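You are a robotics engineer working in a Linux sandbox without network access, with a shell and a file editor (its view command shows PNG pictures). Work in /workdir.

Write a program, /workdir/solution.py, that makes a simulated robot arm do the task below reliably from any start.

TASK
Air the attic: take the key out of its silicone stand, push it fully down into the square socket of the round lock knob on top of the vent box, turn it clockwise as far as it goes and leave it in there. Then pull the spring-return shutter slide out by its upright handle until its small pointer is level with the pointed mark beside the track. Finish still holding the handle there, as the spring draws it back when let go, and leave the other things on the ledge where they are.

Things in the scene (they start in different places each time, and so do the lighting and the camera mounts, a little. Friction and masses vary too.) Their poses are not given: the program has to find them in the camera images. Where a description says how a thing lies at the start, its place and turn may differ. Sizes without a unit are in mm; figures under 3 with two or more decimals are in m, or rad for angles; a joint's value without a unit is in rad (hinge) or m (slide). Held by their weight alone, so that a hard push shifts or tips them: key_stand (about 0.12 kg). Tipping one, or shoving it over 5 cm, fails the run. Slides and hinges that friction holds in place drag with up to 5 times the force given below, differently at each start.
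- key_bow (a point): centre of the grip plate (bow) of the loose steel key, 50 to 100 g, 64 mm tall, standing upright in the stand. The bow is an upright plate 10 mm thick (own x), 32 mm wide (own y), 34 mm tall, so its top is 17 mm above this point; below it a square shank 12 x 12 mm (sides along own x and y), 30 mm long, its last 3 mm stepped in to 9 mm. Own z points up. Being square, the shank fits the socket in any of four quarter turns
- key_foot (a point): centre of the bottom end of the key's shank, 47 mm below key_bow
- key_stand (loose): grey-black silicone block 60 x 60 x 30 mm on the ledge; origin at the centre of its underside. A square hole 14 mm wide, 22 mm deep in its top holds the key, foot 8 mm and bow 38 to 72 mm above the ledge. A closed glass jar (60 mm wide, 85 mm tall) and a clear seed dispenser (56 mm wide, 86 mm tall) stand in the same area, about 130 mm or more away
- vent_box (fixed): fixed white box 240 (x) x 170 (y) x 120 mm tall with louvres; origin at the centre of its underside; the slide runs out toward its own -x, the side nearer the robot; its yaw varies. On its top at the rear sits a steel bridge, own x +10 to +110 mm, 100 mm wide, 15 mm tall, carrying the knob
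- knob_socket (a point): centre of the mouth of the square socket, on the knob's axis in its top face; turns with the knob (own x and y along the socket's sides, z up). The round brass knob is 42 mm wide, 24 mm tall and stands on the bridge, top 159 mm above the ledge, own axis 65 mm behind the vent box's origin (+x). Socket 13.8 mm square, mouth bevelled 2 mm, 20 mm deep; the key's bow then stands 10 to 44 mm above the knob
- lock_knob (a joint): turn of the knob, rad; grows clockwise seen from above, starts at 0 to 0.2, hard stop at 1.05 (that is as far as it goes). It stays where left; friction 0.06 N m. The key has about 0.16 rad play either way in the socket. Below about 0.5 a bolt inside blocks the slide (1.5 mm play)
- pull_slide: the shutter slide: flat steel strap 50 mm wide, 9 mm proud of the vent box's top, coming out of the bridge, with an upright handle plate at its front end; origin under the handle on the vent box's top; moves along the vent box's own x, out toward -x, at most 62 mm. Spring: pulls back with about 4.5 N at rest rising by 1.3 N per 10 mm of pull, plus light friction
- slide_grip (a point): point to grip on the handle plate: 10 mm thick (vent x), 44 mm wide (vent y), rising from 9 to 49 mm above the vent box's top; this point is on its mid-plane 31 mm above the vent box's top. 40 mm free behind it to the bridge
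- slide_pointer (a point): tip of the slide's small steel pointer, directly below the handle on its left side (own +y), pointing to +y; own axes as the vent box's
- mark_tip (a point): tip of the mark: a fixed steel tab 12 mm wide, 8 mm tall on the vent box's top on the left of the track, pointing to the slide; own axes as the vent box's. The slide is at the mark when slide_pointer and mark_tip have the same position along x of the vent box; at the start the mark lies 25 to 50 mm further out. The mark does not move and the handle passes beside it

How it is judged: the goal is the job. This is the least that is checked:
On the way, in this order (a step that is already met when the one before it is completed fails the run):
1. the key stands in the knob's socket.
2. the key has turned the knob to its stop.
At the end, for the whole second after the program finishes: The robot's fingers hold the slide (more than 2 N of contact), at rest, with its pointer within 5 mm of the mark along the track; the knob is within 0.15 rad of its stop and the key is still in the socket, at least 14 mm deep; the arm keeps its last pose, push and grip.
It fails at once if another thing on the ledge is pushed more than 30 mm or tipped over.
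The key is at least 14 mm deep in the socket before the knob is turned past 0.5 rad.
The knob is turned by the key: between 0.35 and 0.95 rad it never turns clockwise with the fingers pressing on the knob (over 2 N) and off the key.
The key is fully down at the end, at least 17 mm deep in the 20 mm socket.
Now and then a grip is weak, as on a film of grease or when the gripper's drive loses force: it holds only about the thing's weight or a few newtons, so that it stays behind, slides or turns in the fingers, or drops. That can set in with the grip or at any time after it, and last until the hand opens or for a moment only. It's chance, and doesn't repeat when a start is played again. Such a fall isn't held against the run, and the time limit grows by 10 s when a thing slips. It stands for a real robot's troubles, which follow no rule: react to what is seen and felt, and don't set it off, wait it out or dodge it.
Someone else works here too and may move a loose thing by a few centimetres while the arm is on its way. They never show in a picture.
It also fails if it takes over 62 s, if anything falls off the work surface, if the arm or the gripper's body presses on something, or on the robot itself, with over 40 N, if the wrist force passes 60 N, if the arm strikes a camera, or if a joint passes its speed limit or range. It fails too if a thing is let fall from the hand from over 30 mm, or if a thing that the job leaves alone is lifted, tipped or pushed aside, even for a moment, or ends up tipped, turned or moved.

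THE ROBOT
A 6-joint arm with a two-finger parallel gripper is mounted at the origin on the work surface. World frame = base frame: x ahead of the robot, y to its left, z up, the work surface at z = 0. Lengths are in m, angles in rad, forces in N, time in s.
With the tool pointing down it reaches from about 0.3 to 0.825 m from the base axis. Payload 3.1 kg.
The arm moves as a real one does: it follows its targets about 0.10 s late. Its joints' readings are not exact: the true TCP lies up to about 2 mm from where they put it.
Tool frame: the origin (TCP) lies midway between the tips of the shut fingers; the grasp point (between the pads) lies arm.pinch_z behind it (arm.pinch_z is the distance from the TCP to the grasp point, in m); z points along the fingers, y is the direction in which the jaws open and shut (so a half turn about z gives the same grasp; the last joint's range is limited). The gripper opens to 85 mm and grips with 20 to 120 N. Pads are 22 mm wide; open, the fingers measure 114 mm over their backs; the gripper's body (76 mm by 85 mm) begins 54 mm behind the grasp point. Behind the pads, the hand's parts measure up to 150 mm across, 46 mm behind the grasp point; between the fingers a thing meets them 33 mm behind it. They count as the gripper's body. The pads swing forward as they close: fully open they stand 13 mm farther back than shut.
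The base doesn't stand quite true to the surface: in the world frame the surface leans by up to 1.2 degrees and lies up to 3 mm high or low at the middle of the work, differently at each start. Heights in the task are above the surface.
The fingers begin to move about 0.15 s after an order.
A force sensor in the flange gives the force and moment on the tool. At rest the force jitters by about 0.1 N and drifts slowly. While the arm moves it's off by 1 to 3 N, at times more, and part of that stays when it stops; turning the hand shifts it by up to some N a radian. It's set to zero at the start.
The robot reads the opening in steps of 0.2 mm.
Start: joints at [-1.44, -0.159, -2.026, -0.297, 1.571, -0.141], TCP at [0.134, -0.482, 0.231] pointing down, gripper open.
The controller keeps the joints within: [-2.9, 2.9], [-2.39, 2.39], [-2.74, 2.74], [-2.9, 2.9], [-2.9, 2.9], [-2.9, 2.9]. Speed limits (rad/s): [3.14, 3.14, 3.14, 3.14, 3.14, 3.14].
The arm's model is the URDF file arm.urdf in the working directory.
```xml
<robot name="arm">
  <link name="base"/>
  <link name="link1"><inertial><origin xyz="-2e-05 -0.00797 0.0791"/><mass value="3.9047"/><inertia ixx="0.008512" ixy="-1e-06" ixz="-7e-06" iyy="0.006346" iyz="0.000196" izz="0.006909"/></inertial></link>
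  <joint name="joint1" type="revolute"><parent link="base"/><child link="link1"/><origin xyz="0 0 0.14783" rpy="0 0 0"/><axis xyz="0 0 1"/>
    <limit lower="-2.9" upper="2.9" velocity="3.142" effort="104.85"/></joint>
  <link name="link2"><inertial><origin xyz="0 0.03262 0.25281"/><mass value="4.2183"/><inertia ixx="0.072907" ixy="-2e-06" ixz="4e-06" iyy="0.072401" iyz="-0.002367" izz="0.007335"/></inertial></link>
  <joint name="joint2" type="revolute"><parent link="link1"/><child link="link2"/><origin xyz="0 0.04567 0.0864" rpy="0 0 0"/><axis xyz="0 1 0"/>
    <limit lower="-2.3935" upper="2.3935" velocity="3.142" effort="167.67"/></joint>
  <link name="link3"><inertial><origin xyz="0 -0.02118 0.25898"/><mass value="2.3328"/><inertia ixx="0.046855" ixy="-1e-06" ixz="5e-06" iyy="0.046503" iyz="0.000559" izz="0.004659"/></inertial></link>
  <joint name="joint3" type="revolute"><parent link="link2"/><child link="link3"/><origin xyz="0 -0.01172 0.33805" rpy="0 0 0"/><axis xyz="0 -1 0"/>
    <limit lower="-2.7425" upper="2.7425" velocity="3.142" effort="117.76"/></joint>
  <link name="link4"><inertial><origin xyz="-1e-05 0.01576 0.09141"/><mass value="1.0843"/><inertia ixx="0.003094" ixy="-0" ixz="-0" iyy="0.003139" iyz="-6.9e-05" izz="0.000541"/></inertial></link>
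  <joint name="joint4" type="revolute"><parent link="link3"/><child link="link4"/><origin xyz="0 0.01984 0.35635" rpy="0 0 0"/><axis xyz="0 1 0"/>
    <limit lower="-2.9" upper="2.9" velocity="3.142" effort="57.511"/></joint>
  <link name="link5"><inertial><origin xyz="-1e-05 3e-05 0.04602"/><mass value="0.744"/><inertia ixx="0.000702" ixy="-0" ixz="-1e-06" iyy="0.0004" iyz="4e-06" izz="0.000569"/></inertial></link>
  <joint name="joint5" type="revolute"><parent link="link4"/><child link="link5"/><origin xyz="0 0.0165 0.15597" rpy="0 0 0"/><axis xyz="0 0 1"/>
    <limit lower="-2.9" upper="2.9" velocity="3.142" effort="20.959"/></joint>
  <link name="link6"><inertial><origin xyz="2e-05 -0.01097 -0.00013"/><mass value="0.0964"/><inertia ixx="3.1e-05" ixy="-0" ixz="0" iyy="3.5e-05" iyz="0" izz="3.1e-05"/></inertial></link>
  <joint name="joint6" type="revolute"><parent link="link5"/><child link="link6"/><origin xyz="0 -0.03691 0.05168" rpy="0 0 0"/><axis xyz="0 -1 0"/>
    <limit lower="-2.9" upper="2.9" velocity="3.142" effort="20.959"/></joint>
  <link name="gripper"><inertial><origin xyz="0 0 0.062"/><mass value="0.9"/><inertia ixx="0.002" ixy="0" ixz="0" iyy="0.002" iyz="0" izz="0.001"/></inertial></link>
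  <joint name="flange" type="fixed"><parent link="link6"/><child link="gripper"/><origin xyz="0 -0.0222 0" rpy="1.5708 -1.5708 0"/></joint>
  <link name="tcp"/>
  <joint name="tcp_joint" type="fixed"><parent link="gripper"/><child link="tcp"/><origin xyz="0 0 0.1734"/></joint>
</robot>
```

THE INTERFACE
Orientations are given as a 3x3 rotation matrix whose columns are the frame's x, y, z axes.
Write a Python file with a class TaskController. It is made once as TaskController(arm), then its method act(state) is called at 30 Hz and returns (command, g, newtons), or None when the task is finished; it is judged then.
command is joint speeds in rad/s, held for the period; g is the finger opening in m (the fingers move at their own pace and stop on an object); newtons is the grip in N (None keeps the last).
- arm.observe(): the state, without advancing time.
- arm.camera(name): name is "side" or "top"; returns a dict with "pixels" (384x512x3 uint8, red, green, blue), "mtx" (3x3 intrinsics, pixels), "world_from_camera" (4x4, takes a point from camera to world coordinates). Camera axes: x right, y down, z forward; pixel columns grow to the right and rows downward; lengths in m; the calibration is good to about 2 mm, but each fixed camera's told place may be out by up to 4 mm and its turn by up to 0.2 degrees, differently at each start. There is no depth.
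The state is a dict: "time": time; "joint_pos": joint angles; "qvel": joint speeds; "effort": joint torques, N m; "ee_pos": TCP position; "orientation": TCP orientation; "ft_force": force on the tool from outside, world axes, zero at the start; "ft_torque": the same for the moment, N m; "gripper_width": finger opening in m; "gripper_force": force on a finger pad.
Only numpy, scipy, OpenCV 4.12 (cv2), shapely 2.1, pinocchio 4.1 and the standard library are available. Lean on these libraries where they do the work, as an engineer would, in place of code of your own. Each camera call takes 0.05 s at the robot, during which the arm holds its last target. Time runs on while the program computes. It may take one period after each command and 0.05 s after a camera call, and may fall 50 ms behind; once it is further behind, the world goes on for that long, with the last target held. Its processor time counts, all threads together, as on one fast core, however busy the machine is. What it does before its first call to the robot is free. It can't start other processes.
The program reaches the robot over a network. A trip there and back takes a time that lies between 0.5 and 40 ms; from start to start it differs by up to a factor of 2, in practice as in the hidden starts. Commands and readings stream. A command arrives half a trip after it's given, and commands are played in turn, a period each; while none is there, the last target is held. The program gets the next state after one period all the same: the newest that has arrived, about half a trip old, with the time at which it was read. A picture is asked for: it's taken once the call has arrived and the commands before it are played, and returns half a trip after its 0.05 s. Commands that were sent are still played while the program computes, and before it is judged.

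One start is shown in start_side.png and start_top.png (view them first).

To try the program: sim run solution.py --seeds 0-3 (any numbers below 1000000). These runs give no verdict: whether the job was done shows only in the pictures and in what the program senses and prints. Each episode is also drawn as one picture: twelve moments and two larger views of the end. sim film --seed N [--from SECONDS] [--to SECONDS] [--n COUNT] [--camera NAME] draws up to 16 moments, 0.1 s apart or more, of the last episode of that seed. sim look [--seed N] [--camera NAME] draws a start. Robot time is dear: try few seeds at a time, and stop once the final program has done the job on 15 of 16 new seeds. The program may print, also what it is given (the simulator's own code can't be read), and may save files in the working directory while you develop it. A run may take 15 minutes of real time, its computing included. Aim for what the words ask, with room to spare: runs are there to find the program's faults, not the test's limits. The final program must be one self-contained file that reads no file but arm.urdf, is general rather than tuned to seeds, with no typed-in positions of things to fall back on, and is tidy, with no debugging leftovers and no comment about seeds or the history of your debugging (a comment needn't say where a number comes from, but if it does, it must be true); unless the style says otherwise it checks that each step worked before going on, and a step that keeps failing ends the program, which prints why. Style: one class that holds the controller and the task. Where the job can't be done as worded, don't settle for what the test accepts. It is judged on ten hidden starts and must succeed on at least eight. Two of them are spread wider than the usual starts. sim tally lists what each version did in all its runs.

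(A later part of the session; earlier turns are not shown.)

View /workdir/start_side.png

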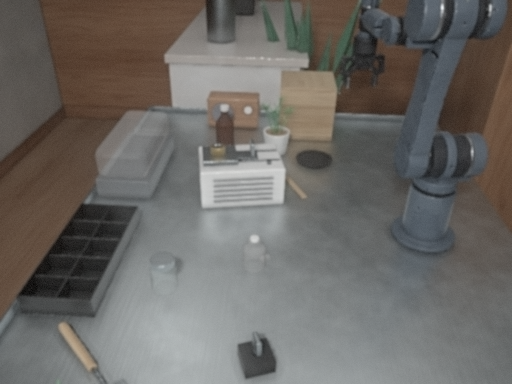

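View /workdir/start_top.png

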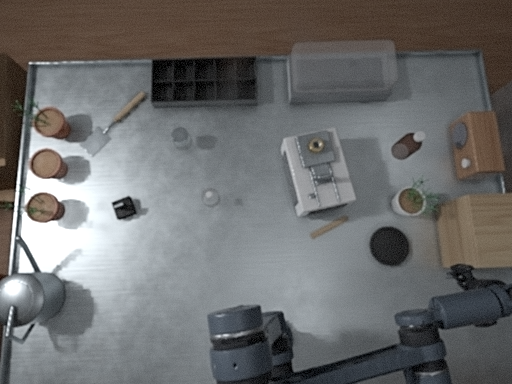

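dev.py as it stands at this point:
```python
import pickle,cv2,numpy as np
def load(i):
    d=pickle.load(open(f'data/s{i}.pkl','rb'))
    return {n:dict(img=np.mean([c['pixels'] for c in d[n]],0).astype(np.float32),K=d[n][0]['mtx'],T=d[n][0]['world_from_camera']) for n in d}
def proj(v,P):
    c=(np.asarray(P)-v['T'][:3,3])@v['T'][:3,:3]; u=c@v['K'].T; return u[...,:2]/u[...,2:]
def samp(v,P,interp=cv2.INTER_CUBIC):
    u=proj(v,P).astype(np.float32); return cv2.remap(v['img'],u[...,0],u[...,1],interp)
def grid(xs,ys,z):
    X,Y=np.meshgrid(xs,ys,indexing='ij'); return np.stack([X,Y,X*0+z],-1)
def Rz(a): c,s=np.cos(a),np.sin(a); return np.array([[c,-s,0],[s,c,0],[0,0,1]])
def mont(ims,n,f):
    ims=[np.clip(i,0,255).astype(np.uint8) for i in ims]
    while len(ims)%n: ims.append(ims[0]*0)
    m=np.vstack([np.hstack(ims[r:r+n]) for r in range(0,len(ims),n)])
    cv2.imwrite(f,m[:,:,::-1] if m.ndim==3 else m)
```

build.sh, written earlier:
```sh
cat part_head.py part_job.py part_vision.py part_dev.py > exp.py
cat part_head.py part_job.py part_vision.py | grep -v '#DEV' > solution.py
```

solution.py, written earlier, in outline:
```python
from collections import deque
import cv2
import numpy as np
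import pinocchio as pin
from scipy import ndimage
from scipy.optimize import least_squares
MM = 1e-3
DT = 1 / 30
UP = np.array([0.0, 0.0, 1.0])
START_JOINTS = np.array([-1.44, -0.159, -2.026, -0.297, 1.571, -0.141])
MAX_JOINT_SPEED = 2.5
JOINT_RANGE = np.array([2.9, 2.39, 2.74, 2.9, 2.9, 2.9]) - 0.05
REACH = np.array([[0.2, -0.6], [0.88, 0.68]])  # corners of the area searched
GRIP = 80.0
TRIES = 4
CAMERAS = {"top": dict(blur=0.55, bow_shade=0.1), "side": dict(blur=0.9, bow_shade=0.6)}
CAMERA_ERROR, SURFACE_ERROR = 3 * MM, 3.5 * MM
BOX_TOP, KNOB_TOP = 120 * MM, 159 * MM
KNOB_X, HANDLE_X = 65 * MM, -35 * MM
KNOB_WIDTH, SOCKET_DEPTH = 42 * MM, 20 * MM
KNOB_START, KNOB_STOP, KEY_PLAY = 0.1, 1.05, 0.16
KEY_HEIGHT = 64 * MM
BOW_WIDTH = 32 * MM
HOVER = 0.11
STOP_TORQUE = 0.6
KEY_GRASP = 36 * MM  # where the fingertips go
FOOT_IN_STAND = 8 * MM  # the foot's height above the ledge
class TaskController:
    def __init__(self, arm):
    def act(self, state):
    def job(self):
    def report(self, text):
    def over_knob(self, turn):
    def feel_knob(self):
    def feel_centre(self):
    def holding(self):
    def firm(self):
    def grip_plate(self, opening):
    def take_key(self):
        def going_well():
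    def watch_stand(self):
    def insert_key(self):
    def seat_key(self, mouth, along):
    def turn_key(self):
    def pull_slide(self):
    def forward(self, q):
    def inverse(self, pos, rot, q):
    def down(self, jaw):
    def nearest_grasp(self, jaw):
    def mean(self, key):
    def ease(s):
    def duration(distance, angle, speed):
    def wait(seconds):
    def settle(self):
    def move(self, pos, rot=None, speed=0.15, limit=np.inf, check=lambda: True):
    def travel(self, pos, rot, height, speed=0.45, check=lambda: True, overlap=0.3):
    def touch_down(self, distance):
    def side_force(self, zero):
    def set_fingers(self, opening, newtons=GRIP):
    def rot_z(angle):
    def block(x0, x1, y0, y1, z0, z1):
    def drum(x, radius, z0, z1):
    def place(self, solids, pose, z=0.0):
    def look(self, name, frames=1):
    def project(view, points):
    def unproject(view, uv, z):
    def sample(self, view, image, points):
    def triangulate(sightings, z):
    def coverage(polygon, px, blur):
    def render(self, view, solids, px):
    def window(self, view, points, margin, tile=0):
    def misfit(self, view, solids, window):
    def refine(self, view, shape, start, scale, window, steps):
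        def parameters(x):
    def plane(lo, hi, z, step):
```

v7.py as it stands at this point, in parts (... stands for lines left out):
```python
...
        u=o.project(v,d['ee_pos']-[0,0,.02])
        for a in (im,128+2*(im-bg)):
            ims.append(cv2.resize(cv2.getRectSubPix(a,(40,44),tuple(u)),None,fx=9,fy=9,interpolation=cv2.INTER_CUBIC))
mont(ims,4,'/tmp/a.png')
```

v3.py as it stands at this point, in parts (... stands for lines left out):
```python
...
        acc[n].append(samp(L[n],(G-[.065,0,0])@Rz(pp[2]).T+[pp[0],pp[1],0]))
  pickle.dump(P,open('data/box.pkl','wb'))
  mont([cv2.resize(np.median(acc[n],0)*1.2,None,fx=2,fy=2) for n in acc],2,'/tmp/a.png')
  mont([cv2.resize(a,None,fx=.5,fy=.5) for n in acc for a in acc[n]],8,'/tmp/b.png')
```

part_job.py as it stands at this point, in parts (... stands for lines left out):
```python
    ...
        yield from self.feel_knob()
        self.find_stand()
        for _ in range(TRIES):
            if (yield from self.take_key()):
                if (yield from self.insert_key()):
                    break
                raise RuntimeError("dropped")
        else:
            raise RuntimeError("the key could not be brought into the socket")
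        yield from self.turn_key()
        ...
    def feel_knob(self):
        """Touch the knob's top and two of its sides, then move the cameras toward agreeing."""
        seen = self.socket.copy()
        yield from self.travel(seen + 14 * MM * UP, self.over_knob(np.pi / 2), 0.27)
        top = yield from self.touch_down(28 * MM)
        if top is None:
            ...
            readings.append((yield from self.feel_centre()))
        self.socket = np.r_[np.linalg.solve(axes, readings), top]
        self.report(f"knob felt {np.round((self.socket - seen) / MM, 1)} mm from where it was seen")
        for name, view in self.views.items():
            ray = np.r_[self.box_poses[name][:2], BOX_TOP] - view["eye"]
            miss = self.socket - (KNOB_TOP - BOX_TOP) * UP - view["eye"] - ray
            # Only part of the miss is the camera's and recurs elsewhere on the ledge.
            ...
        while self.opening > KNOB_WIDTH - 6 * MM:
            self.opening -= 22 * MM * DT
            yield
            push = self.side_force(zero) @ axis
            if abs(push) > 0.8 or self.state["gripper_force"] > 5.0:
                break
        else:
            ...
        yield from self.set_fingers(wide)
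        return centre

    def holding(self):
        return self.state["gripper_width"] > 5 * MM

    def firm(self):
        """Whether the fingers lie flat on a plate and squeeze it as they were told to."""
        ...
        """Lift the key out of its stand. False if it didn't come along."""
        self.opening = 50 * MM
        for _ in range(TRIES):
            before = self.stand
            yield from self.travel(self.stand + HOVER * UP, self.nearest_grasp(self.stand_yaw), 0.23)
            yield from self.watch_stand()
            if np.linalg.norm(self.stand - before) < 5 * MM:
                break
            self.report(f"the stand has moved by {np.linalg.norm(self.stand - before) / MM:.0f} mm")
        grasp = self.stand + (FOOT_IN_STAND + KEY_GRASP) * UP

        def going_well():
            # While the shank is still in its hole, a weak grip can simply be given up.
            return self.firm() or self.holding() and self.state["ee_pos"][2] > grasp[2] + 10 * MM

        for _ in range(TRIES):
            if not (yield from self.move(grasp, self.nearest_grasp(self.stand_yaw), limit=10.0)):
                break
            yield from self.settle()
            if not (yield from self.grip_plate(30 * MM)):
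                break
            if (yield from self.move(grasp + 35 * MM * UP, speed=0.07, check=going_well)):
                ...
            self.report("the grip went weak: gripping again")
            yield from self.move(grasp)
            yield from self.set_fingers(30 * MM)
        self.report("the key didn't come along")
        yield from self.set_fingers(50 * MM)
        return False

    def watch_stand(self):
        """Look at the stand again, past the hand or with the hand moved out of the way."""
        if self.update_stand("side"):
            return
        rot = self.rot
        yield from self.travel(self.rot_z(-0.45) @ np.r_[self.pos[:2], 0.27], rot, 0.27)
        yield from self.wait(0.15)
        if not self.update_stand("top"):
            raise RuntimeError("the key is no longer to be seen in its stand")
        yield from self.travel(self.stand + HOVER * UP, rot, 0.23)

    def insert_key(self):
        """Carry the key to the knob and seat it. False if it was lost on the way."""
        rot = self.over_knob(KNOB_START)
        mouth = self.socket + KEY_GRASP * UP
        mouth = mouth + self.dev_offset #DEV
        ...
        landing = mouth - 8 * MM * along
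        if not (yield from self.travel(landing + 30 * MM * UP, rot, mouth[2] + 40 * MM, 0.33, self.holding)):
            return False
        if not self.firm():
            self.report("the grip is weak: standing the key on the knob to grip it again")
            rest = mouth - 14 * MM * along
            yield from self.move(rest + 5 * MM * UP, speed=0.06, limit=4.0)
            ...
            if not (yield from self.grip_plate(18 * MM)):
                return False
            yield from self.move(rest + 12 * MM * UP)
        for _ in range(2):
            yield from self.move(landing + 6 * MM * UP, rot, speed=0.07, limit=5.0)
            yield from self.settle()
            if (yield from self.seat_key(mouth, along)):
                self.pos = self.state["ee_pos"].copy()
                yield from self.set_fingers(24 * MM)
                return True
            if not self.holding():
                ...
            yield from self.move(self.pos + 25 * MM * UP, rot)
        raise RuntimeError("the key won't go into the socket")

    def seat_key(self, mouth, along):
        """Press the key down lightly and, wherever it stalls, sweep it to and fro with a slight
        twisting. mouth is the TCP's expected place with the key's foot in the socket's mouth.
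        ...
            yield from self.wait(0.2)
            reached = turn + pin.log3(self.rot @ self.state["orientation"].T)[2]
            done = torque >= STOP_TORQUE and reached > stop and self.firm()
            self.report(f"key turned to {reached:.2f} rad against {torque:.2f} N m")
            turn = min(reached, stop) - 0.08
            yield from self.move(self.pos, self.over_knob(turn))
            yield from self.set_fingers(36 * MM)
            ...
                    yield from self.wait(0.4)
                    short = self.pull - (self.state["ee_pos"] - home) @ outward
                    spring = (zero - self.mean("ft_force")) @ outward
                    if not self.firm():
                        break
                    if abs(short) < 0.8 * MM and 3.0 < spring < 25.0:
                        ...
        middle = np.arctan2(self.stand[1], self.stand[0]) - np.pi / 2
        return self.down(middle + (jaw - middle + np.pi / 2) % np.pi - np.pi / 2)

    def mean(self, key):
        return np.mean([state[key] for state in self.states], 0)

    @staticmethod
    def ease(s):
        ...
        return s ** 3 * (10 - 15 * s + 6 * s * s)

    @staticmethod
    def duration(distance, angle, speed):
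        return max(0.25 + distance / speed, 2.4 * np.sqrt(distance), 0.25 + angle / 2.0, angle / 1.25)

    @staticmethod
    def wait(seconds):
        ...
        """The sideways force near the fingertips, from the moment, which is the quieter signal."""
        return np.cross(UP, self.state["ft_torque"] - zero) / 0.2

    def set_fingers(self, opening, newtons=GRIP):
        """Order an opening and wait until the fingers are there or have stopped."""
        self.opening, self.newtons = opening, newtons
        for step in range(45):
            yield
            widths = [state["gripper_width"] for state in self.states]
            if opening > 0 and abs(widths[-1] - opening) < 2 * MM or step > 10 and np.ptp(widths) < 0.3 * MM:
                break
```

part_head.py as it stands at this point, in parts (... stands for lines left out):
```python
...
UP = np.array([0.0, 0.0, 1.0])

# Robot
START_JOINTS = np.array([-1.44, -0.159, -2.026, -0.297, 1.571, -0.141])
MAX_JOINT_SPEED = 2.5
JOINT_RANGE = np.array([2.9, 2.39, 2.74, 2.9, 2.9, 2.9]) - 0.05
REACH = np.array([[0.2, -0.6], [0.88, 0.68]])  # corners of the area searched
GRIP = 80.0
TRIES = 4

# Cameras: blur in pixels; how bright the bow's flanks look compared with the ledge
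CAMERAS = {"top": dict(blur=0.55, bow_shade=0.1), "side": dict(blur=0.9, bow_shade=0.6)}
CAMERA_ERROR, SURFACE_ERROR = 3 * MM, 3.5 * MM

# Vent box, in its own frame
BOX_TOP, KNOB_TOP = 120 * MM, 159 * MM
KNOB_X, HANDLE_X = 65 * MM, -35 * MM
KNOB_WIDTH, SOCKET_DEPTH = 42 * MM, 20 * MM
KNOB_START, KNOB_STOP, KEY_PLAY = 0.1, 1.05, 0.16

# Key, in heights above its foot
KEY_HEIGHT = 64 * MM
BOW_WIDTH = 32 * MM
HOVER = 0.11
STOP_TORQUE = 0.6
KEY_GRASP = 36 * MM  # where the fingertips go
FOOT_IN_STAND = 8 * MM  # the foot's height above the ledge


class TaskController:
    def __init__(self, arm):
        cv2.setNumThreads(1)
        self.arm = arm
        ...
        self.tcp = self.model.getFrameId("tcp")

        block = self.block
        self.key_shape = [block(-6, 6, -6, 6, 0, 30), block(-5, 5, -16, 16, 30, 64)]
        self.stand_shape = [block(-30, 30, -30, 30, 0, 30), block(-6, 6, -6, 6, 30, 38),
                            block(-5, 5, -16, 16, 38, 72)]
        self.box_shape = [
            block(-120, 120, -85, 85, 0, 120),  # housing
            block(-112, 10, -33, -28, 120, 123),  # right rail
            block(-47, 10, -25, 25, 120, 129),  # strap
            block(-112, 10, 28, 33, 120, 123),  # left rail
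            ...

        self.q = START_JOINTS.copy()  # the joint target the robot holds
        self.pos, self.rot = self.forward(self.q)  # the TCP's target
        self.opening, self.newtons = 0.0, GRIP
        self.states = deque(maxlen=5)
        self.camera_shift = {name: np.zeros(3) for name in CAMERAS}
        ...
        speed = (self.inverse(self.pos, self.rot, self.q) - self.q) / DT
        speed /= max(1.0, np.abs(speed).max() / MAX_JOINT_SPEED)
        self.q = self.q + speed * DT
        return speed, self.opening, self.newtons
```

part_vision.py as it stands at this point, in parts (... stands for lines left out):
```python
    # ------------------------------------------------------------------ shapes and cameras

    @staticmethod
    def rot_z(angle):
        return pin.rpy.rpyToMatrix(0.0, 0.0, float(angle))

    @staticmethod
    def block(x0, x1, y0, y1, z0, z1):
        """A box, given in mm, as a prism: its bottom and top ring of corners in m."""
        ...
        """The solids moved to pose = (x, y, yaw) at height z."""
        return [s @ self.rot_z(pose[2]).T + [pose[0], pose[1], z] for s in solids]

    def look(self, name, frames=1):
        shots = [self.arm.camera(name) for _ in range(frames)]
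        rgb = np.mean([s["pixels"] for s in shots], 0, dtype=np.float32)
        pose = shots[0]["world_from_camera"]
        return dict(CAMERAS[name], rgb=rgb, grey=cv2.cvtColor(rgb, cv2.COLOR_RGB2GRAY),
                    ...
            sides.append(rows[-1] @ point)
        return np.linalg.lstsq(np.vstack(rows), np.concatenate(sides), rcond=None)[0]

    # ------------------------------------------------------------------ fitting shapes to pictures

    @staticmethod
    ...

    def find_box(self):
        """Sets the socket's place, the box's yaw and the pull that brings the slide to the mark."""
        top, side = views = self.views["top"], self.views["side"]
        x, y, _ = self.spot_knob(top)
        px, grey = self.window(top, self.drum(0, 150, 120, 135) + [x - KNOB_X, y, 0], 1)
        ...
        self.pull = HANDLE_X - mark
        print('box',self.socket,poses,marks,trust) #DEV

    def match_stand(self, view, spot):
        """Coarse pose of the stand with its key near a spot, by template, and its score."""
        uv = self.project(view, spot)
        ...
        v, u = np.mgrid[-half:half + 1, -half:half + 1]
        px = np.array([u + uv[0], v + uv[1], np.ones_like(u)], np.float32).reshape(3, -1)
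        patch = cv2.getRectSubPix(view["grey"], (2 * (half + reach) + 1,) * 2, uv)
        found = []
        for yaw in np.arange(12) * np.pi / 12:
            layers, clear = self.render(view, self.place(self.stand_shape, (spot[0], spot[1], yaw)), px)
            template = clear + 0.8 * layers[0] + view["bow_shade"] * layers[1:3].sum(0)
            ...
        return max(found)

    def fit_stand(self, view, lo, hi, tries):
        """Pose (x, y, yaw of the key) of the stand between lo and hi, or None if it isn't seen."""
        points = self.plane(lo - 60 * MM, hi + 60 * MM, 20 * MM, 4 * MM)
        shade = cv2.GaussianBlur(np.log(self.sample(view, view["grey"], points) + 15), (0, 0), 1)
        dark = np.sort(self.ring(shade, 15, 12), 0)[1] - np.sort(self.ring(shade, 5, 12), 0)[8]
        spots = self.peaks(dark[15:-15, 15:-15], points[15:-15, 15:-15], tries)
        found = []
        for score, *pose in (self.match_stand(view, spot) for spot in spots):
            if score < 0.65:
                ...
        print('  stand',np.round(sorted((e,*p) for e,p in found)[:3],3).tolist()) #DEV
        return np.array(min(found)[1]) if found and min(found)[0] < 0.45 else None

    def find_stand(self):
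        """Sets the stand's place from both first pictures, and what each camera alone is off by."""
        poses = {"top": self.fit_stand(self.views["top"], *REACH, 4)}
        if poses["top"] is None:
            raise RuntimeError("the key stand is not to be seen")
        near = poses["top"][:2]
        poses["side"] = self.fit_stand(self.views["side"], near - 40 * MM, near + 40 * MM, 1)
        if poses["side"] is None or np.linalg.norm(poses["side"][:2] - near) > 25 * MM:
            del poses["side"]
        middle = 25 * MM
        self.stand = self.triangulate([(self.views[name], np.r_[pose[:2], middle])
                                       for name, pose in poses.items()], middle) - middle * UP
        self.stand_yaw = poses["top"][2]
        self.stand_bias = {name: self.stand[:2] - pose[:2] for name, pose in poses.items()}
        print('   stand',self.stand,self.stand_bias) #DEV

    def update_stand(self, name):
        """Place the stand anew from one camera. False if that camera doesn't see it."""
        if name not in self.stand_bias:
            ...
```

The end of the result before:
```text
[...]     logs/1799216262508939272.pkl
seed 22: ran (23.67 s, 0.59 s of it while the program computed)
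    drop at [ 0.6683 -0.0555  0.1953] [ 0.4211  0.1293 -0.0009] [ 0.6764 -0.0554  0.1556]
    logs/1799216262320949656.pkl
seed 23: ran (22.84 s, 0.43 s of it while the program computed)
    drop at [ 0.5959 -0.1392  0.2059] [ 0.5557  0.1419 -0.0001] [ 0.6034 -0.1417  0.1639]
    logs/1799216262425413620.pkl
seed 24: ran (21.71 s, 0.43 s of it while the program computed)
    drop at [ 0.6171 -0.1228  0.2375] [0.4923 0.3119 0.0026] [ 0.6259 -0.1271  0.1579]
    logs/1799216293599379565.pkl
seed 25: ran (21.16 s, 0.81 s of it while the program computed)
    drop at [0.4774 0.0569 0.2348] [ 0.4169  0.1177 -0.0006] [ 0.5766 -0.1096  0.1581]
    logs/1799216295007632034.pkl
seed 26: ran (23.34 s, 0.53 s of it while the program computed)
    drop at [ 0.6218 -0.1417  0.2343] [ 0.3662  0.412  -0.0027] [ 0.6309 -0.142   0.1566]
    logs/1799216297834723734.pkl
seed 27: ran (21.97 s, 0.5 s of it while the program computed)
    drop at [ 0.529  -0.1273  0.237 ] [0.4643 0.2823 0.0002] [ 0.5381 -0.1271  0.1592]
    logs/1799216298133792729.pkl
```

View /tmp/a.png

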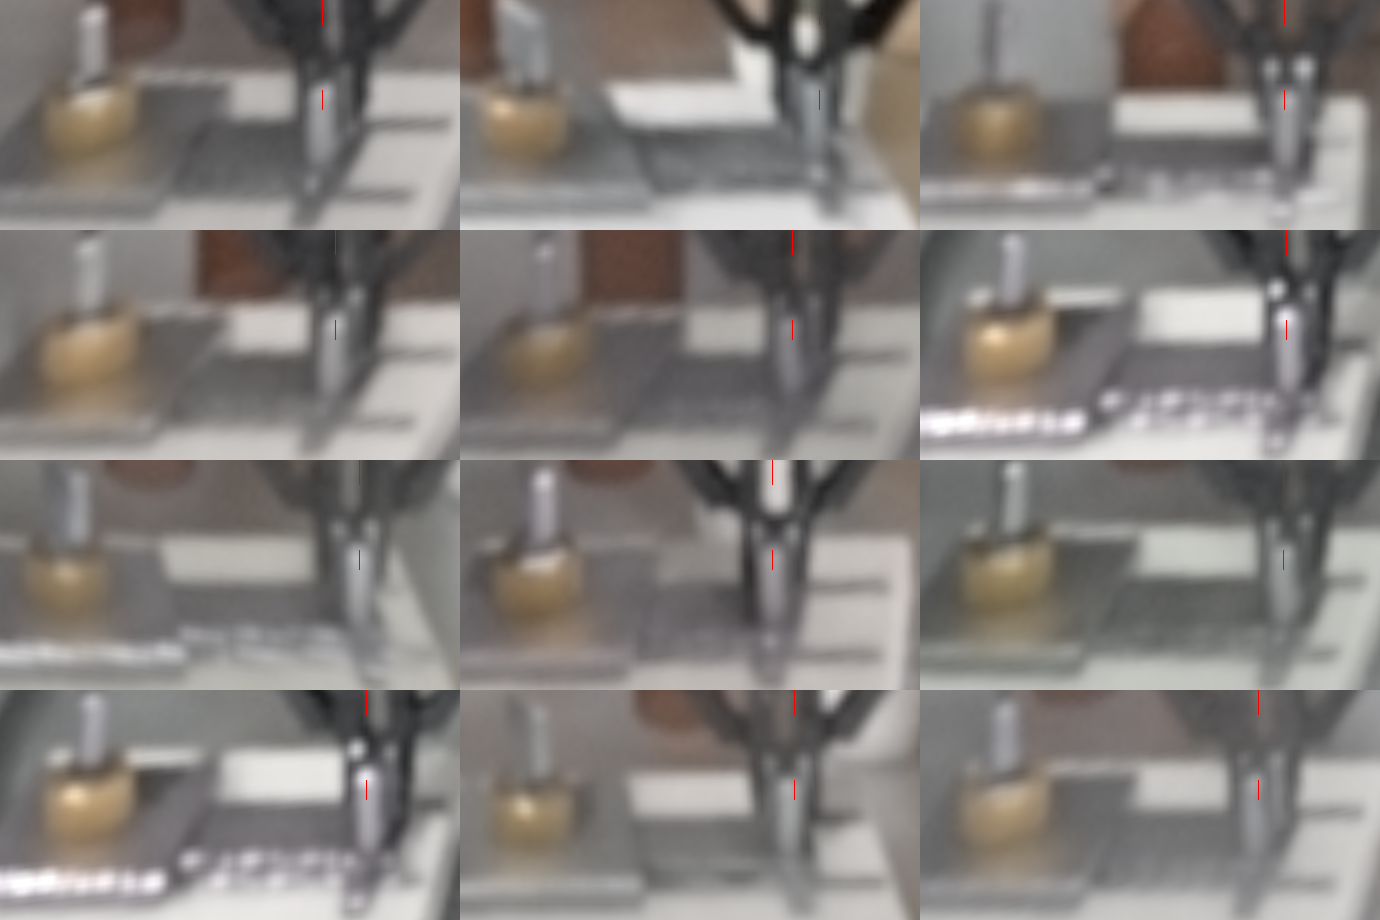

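```bash
cd /workdir; mkdir -p drops; ls logs/*.shots | tail -8 > drops/list; cat > v9.py <<'E'
from dev import *
import solution as S,sys,glob
o=S.TaskController(None)
ims=[]
for f in open('drops/list').read().split():
    H=pickle.load(open(f,'rb'));L=pickle.load(open(f[:-6],'rb'))
    p=[d for d in L if d['op']==.02][5]['ee_pos']*[1,1,.3]
    for a,b in((0,-2),(1,-1)):
        v=H[b][2];im=v['rgb'].astype(np.float32);bg=H[a][2]['rgb'].astype(np.float32);u=o.project(v,p)
        for x in(im,128+3*(im-bg)): ims.append(cv2.resize(cv2.getRectSubPix(x,(140,110),tuple(u)),None,fx=3,fy=3,interpolation=cv2.INTER_CUBIC))
mont(ims[:16],4,'/tmp/a.png');mont(ims[16:],4,'/tmp/b.png')
E
python v9.py
```

View /tmp/a.png

View /tmp/b.png

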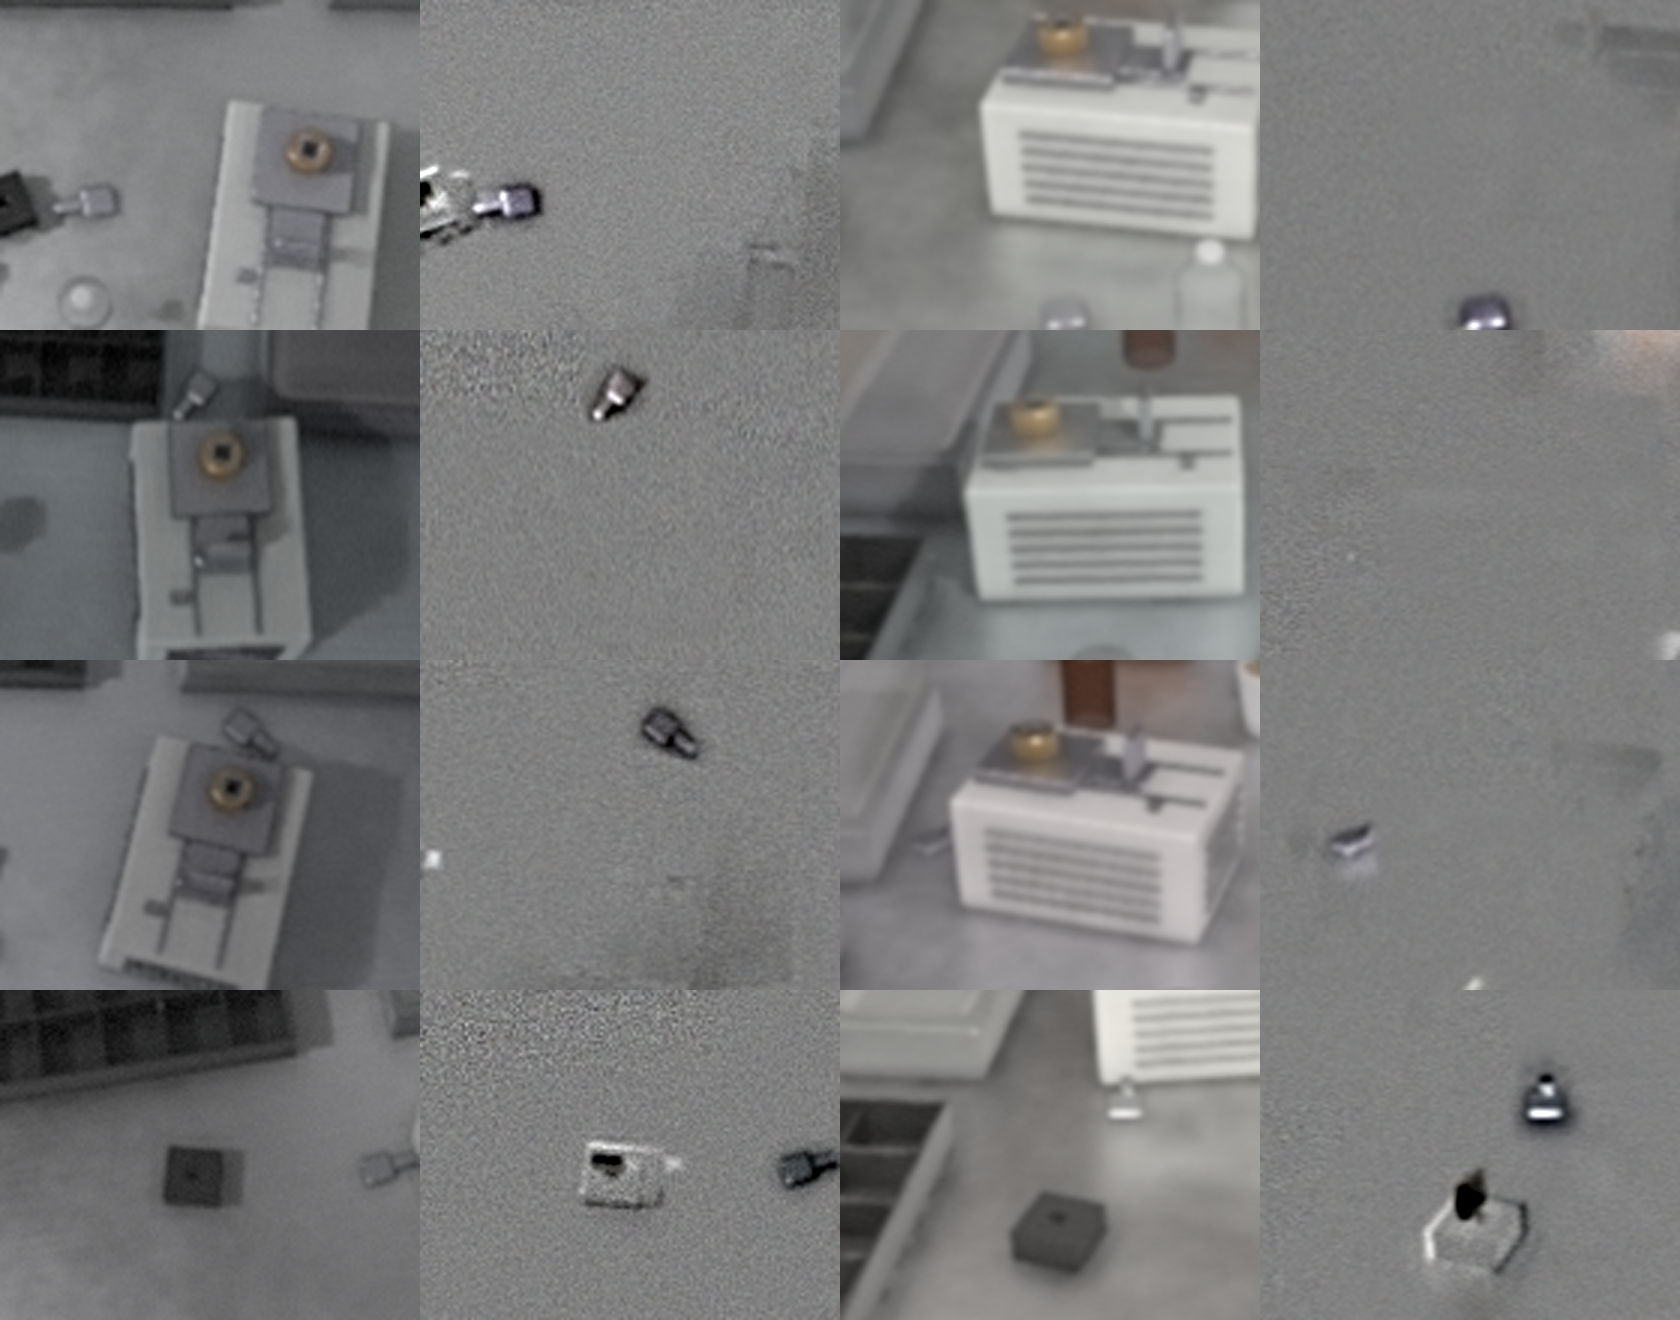

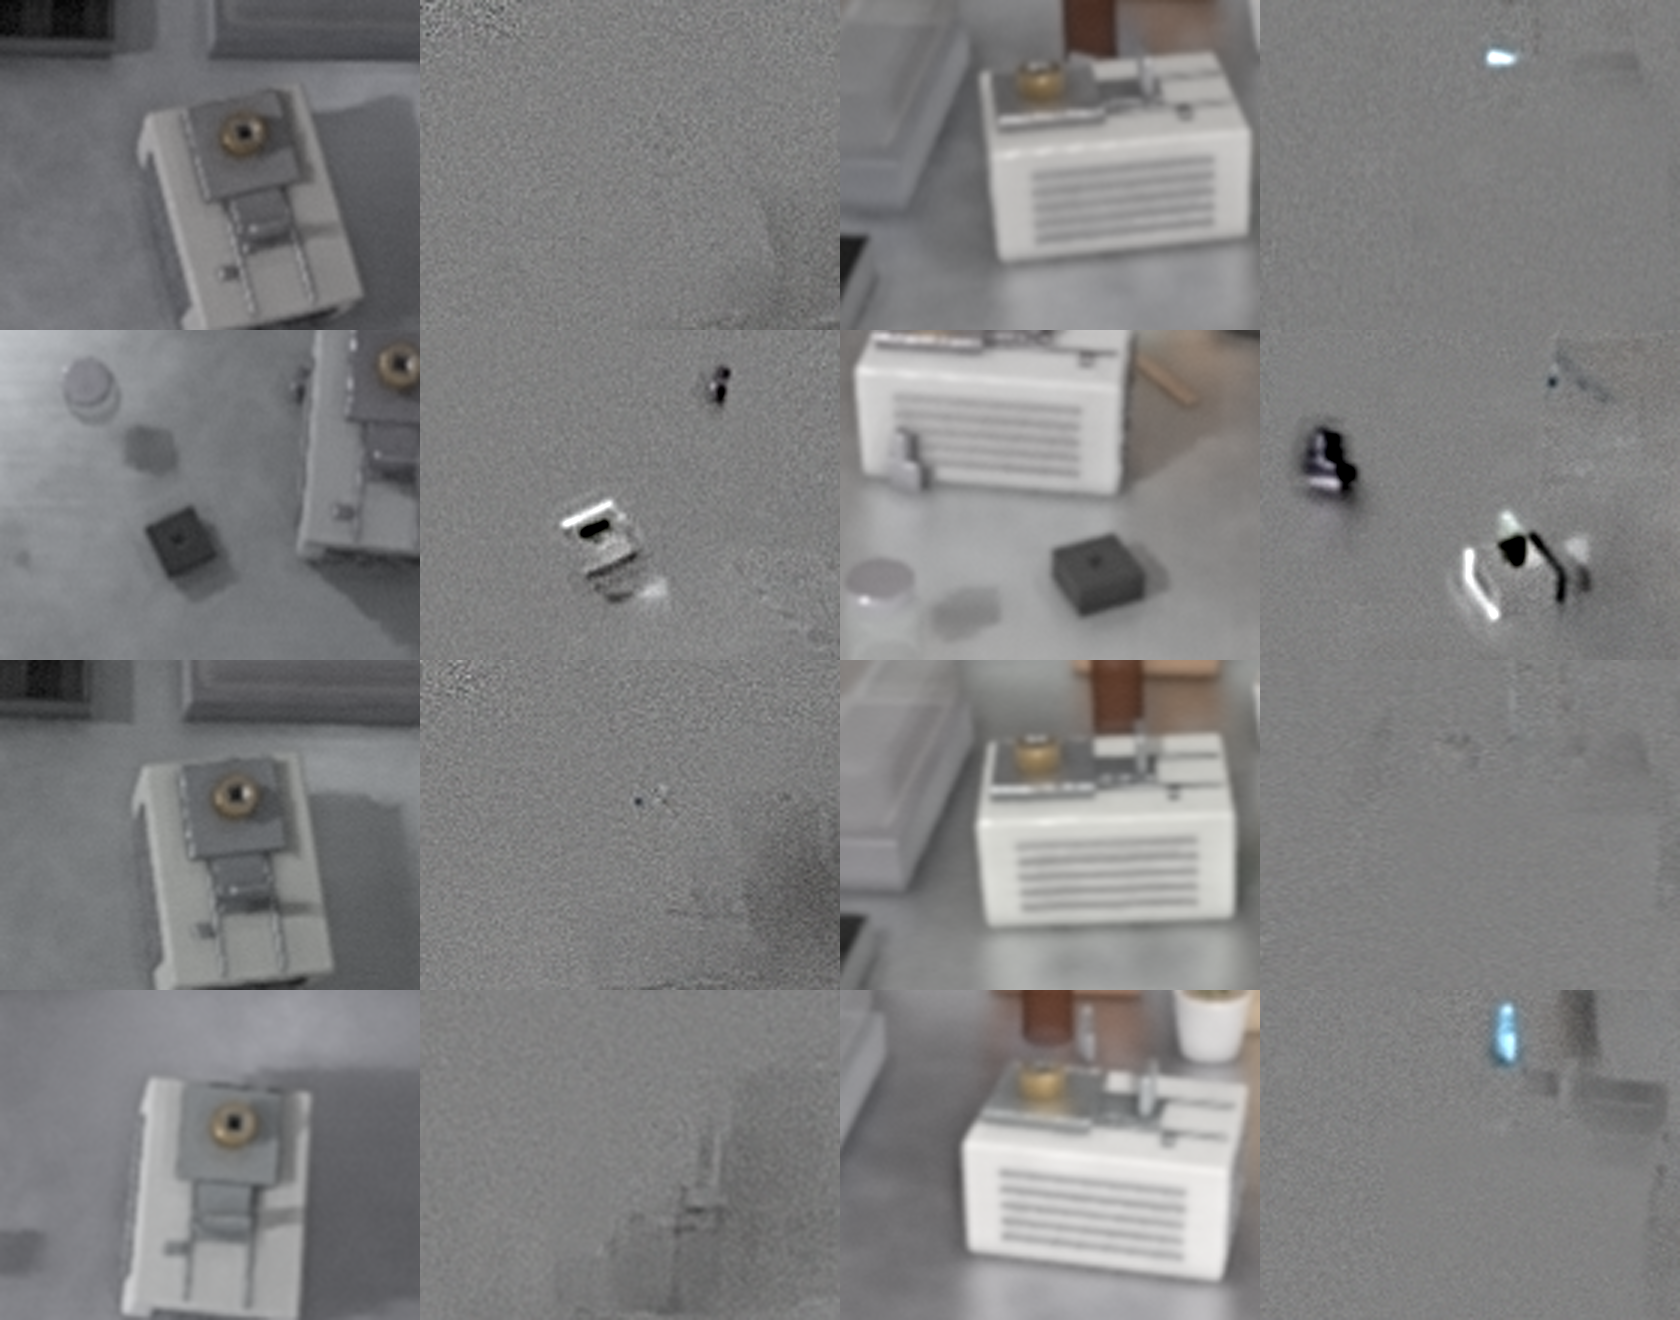

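```bash
cd /workdir; python - <<'E'
s=open('part_job.py').read()
def rep(a,b,n=1):
    global s
    assert s.count(a)>=1,a
    s=s.replace(a,b)
rep('''            if (yield from self.take_key()):
                if (yield from self.insert_key()):
                    break
                raise RuntimeError("dropped")
''','''            if (yield from self.take_key()) and (yield from self.insert_key()):
                break
            self.report("the key isn't in the hand: looking for it in the stand")
''')
rep('''        self.report("the key didn't come along")
        yield from self.set_fingers(50 * MM)
''','''        yield from self.set_fingers(50 * MM)
''')
rep("self.over_knob(np.pi / 2), 0.27)","self.over_knob(np.pi / 2), 0.3)")
rep('''            push = self.side_force(zero) @ axis
            if abs(push) > 0.8 or self.state["gripper_force"] > 5.0:''','''            push, squeeze = self.side_force(zero) @ axis, self.state["gripper_force"]
            if (abs(push) > 0.7 and squeeze > 0.1) or squeeze > 5.0:''')
a=s.index('        if not self.firm():\n            self.report("the grip is weak: standing');b=s.index("            yield from self.settle()\n            if (yield from self.seat_key")
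s=s[:a]+'''        for _ in range(2):
            if not self.firm() and not (yield from self.regrip_on_knob(mouth + 14 * MM * np.cross(UP, along))):
                return False
            if not (yield from self.move(landing + 6 * MM * UP, speed=0.07, limit=5.0)):
                yield from self.move(self.pos + 10 * MM * UP)  # the key hangs lower than it was gripped
'''+s[b:]
rep('''    def seat_key(self''','''    def regrip_on_knob(self, rest):
        """Stand the key on the knob's flat top, beside the socket, and take a fresh grip."""
        self.report("the grip is weak: standing the key on the knob to grip it again")
        yield from self.move(np.r_[rest[:2], self.pos[2]])
        if (yield from self.move(rest + 6 * MM * UP, speed=0.06, limit=4.0)):
            if (yield from self.touch_down(22 * MM)) is None:
                return False
        self.pos = self.state["ee_pos"].copy()
        yield from self.set_fingers(20 * MM)
        yield from self.move(np.r_[self.pos[:2], rest[2]])
        yield from self.settle()
        return ((yield from self.grip_plate(20 * MM))
                and (yield from self.move(self.pos + 12 * MM * UP, check=self.holding)))

    def seat_key(self''')
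rep('''            self.report(f"key turned to {reached:.2f} rad against {torque:.2f} N m")
''','''            self.report(f"hand turned to {reached:.2f} rad against {torque:.2f} N m: "
                        + ("the knob is at its stop" if done else "not at the stop yet"))
''')
rep('''            before = self.stand
            yield from self.travel(self.stand + HOVER * UP, self.nearest_grasp(self.stand_yaw), 0.23)
            yield from self.watch_stand()
            if np.linalg.norm(self.stand - before) < 5 * MM:
                break
            self.report(f"the stand has moved by {np.linalg.norm(self.stand - before) / MM:.0f} mm")
''','''            yield from self.travel(self.stand + HOVER * UP, self.nearest_grasp(self.stand_yaw), 0.23)
            place, yaw = yield from self.watch_stand()
            shift = np.linalg.norm(place - self.stand)
            print('   relook',shift*1e3,np.sin(yaw-self.stand_yaw)) #DEV
            if shift < 2.5 * MM:
                break
            self.report(f"the stand has moved by {shift / MM:.0f} mm")
            self.stand, self.stand_yaw = place, yaw
''')
rep("self.move(grasp, self.nearest_grasp(self.stand_yaw), limit=10.0)","self.move(grasp, speed=0.1, limit=8.0)")
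rep('''        grasp = self.stand + (FOOT_IN_STAND''','''        else:
            raise RuntimeError("the stand keeps moving")
        grasp = self.stand + (FOOT_IN_STAND''')
a=s.index("    def watch_stand");b=s.index("    def insert_key")
s=s[:a]+'''    def watch_stand(self):
        """The stand's place and the key's yaw as seen past the hand, or with the hand moved aside."""
        seen = self.see_stand("side")
        if seen is None:
            hover, rot = self.pos, self.rot
            yield from self.travel(self.rot_z(-0.55) @ np.r_[hover[:2], 0.27], rot, 0.27)
            yield from self.wait(0.15)
            seen = self.see_stand("top")
            if seen is None:
                raise RuntimeError("the key is no longer in its stand, and a fallen key can't be picked up")
            yield from self.travel(hover, rot, 0.27)
        return seen

'''+s[b:]
rep('''    def holding(self):
''','''    def holding(self):
        """Whether there is anything between the shut fingers."""
''')
rep('''    def set_fingers(self, opening, newtons=GRIP):''','''    def set_fingers(self, opening):''')
rep("self.opening, self.newtons = opening, newtons","self.opening = opening")
rep("if opening > 0 and abs(widths[-1] - opening) < 2 * MM or step > 10 and np.ptp(widths) < 0.3 * MM:","arrived = opening > 0 and abs(widths[-1] - opening) < 2 * MM\n            if arrived or (step > 10 and np.ptp(widths) < 0.3 * MM):")
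rep('''self.firm() or self.holding() and self.state["ee_pos"][2] > grasp[2] + 10 * MM''','''self.firm() or (self.holding() and self.state["ee_pos"][2] > grasp[2] + 8 * MM)''')
rep('''    def duration(distance, angle, speed):
''','''    def duration(distance, angle, speed):
        """Time for an eased move at about this mean speed, with moderate acceleration."""
''')
rep('''    def mean(self, key):
''','''    def mean(self, key):
        """A reading averaged over the last few states."""
''')
rep("/ 0.2\n","/ WRIST_LEVER\n")
open('part_job.py','w').write(s)

s=open('part_head.py').read()
rep("self.opening, self.newtons = 0.0, GRIP","self.opening = 0.0")
rep("return speed, self.opening, self.newtons","return speed, self.opening, GRIP")
a=s.index("# Robot");b=s.index("class TaskController")
s=s[:a]+'''TRIES = 4

# Robot
START_JOINTS = np.array([-1.44, -0.159, -2.026, -0.297, 1.571, -0.141])
JOINT_RANGE = np.array([2.9, 2.39, 2.74, 2.9, 2.9, 2.9]) - 0.05
MAX_JOINT_SPEED = 2.5
REACH = np.array([[0.2, -0.6], [0.88, 0.68]])  # corners of the area that is searched
GRIP = 80.0
WRIST_LEVER = 0.2  # from the force sensor to about where things are touched

# Cameras: blur in pixels; how bright the bow's flanks look compared with the ledge
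CAMERAS = {"top": dict(blur=0.55, bow_shade=0.1), "side": dict(blur=0.9, bow_shade=0.6)}
CAMERA_ERROR, SURFACE_ERROR = 3 * MM, 3.5 * MM

# Vent box, in its own frame
BOX_TOP, KNOB_TOP = 120 * MM, 159 * MM
KNOB_X, HANDLE_X = 65 * MM, -35 * MM
KNOB_WIDTH, SOCKET_DEPTH = 42 * MM, 20 * MM
KNOB_START, KNOB_STOP, KEY_PLAY = 0.1, 1.05, 0.16  # the start is the middle of its range
STOP_TORQUE = 0.6  # twice the knob's greatest friction

# Key
KEY_GRASP = 36 * MM  # the fingertips' height above the key's foot
FOOT_IN_STAND = 8 * MM  # the foot's height above the ledge
HOVER = 110 * MM  # the fingertips' height above the ledge for a last look at the stand


'''+s[b:]
rep('''        self.key_shape = [block(-6, 6, -6, 6, 0, 30), block(-5, 5, -16, 16, 30, 64)]
        self.stand_shape = [block(-30, 30, -30, 30, 0, 30), block(-6, 6, -6, 6, 30, 38),
                            block(-5, 5, -16, 16, 38, 72)]
''','''        self.stand_shape = [
            block(-30, 30, -30, 30, 0, 30),  # stand
            block(-6, 6, -6, 6, 30, 38),  # shank
            block(-5, 5, -16, 16, 38, 72)]  # bow
''')
open('part_head.py','w').write(s)

s=open('part_vision.py').read()
a=s.index("    def update_stand")
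s=s[:a]+'''    def see_stand(self, name):
        """The stand's place and the key's yaw from a new picture, or None if they aren't in it."""
        if name not in self.stand_bias:
            return None
        pose = self.fit_stand(self.look(name), self.stand[:2] - 80 * MM, self.stand[:2] + 80 * MM, 2)
        if pose is None:
            return None
        return np.r_[pose[:2] + self.stand_bias[name], self.stand[2]], pose[2]
'''
a=s.index("        found = []\n        for score, *pose in");b=s.index("    def find_stand")
s=s[:a]+'''        last_pixel = np.array(view["grey"].shape[::-1]) - 1
        found = []
        for spot in spots:
            score, *pose = self.match_stand(view, spot)
            uv = self.project(view, np.r_[pose[:2], 30 * MM])
            if score < 0.65 or np.any(uv < 6) or np.any(uv > last_pixel - 6):
                continue
            window = self.window(view, self.place(self.stand_shape, pose), 3)
            for turn in (0, np.pi / 2):
                fitted, error = self.refine(view, lambda p: self.place(self.stand_shape, p),
                                            np.add(pose, [0, 0, turn]), [3 * MM, 3 * MM, 0.1], window, 6)
                keyless = self.misfit(view, self.place(self.stand_shape[:1], fitted), window).std()
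                print('  stand [',round(score,2),round(error,2),round(error/keyless,2),fitted) #DEV
                if error < 0.5 and error < 0.9 * keyless:
                    found.append((error, tuple(fitted)))
        return np.array(min(found)[1]) if found else None

'''+s[b:]
rep('"""Pose (x, y, yaw of the key) of the stand between lo and hi, or None if it isn\'t seen."""','"""Pose (x, y, yaw of the key) of the stand between lo and hi, or None if no stand with a\n        key in it is seen there."""')
a=s.index("        top, side = views");b=s.index("    def match_stand")
s=s[:a]+'''        top = self.views["top"]
        x, y, _ = self.spot_knob(top)
        px, grey = self.window(top, self.drum(0, 150, 120, 135) + [x - KNOB_X, y, 0], 1)
        sparse = px[..., ::5], grey[..., ::5]
        yaw = min(np.arange(-1.35, 1.4, 0.15), key=lambda a: np.abs(
            self.misfit(top, self.place_box(self.box_shape, (x, y, a)), sparse)).sum())
        poses = self.box_poses = {"top": self.fit_box(top, np.array([x, y, yaw]))}
        self.box_yaw = poses["top"][2]
        side = self.fit_box(self.views["side"], poses["top"])
        if np.all(np.abs(side - poses["top"]) < [20 * MM, 35 * MM, 0.08]):
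            poses["side"] = side
            self.box_yaw += 0.3 * (side[2] - self.box_yaw)
        self.socket = self.triangulate(poses, BOX_TOP) + KNOB_TOP * UP
        marks, trust = np.transpose([self.fit_mark(self.views[name], p) for name, p in poses.items()])
        if trust.max() < 0.15:
            raise RuntimeError("the mark is not to be seen")
        mark = np.average(marks, weights=trust + 1e-3) if np.ptp(marks) < 6 * MM else marks[np.argmax(trust)]
        self.pull = HANDLE_X - mark
        print('   marks',marks,trust,len(poses)) #DEV

'''+s[b:]
a=s.index("    @staticmethod\n    def triangulate");b=s.index("    # ------------------------------------------------------------------ fitting")
s=s[:a]+'''    def triangulate(self, poses, height):
        """Where a thing stands on the ledge, from its pose in each camera, fitted as if the ledge
        were at z = 0. height is that of the features that the fits rest on."""
        rows, sides = [UP[None] / SURFACE_ERROR], [[height / SURFACE_ERROR]]
        for name, pose in poses.items():
            point = np.r_[pose[:2], height]
            ray = point - self.views[name]["eye"]
            rows.append((np.eye(3) - np.outer(ray, ray) / (ray @ ray)) / CAMERA_ERROR)
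            sides.append(rows[-1] @ point)
        return np.linalg.lstsq(np.vstack(rows), np.concatenate(sides), rcond=None)[0] - height * UP

'''+s[b:]
a=s.index("        middle = 25 * MM");b=s.index("        self.stand_yaw = poses")
s=s[:a]+"        self.stand = self.triangulate(poses, 25 * MM)\n"+s[b:]
rep('"the key stand is not to be seen"','"the key and its stand are not to be seen"')
rep('''    def look(self, name, frames=1):
''','''    def look(self, name, frames=1):
        """A view: the mean of a few pictures, with the camera's calibration."""
''')
open('part_vision.py','w').write(s)
s=open('part_job.py').read()
rep('''        for name, view in self.views.items():
            ray = np.r_[self.box_poses[name][:2], BOX_TOP]''','''        for name, pose in self.box_poses.items():
            view = self.views[name]
            ray = np.r_[pose[:2], BOX_TOP]''')
open('part_job.py','w').write(s)
E
sh build.sh; cat > v10.py <<'E'
from dev import *
import solution as S,glob,time
o=S.TaskController(None)
def mk(v,n,rgb): return dict(S.CAMERAS[n],rgb=rgb,grey=cv2.cvtColor(rgb,cv2.COLOR_RGB2GRAY),mtx=v['mtx'],rot=v['rot'],eye=v['eye'])
sets=[]
for i in range(20):
    L=load(i); sets.append({n:mk(dict(mtx=v['K'],rot=v['T'][:3,:3],eye=v['T'][:3,3]),n,v['img']) for n,v in L.items()})
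for f in open('drops/list').read().split():
    H=pickle.load(open(f,'rb')); sets.append({n:mk(v,n,v['rgb'].astype(np.float32)) for t,n,v in H[:2]})
    o.views=sets[-1];o.find_stand()
    print('empty stand',[o.fit_stand(mk(v,n,v['rgb'].astype(np.float32)),o.stand[:2]-.08,o.stand[:2]+.08,2) for t,n,v in H[-2:]])
for V in sets:
    o.views=V;o.find_box();o.find_stand()
    v=V['side'];p=o.fit_stand(v,o.stand[:2]-.08,o.stand[:2]+.08,2);row=int(o.project(v,o.stand+[0,0,.03])[1]);r=[]
    for k in(0,4,8,12,18):
        q=o.fit_stand(mk(v,'side',np.ascontiguousarray(v['rgb'][:row+k])),o.stand[:2]-.08,o.stand[:2]+.08,2)
        r.append(None if q is None else (round(np.linalg.norm((q-p)[:2])*1e3,1).item(),round(np.sin(q[2]-p[2]),2).item()))
    print(len(o.box_poses),len(o.stand_bias),round(o.pull*1e3,1),round(np.sin(p[2]-o.stand_yaw),2),r)
E
OPENBLAS_NUM_THREADS=1 python v10.py
```

```text
empty stand [None, None]
empty stand [None, None]
empty stand [None, None]
empty stand [None, None]
empty stand [None, None]
empty stand [None, None]
empty stand [None, None]
empty stand [None, None]
2 2 44.8 0.02 [None, None, None, (0.7, -0.01), None]
2 2 26.0 0.03 [None, None, (0.6, 0.01), (0.6, 0.01), (0.6, 0.0)]
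2 2 48.5 -0.01 [None, None, None, (1.9, 0.01), (1.8, 0.02)]
2 2 31.5 0.02 [None, None, None, (0.3, 0.01), (0.3, 0.01)]
2 2 31.3 -0.0 [None, None, None, (0.1, -0.0), (0.0, -0.0)]
2 2 47.3 0.0 [None, None, None, (1.1, -0.01), (0.6, -0.0)]
2 2 44.8 -0.03 [None, None, None, (0.6, 0.01), (0.1, -0.0)]
2 2 47.0 0.02 [None, None, None, (0.4, 0.01), (0.3, 0.0)]
2 2 21.4 -0.01 [None, None, None, (0.4, -0.01), (0.2, -0.01)]
2 2 32.3 -0.0 [None, None, None, None, (0.4, 0.02)]
2 2 34.2 -0.04 [None, None, None, None, (0.5, -0.0)]
2 2 44.3 0.02 [None, None, None, (0.6, 0.03), (0.6, 0.02)]
2 2 36.0 0.03 [None, None, None, (2.9, -0.04), (0.5, 0.01)]
2 2 48.2 0.03 [None, None, None, (3.0, -0.02), (2.7, -0.01)]
2 2 35.0 0.02 [None, None, None, (1.2, 0.03), (0.4, 0.01)]
2 2 34.3 0.02 [None, None, None, (2.0, -0.02), (0.8, 0.02)]
2 2 43.1 0.0 [None, None, (0.3, 0.01), (0.2, 0.01), (0.0, -0.0)]
2 2 29.9 -0.01 [None, None, None, (1.4, -0.01), (1.4, -0.01)]
2 2 40.0 0.01 [None, None, None, (0.4, 0.01), (0.4, 0.0)]
2 2 27.0 0.01 [None, None, None, (1.5, 0.02), (0.4, 0.01)]
2 2 29.0 0.02 [None, None, None, (0.4, 0.01), (0.2, 0.01)]
2 2 35.6 -0.01 [None, None, None, (0.7, 0.02), (0.1, -0.0)]
2 2 31.5 0.02 [None, None, None, (0.3, -0.01), (0.1, -0.0)]
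2 2 44.4 0.03 [None, None, None, (1.9, 0.04), (0.9, -0.0)]
2 2 30.6 0.0 [None, None, (0.8, 0.03), (0.7, 0.03), (0.2, 0.0)]
2 2 49.0 0.01 [None, None, None, (1.3, -0.03), (0.1, 0.01)]
2 2 28.6 0.02 [None, None, None, (0.1, 0.0), (0.2, 0.0)]
2 2 24.7 -0.05 [None, None, None, None, (0.2, -0.0)]
```

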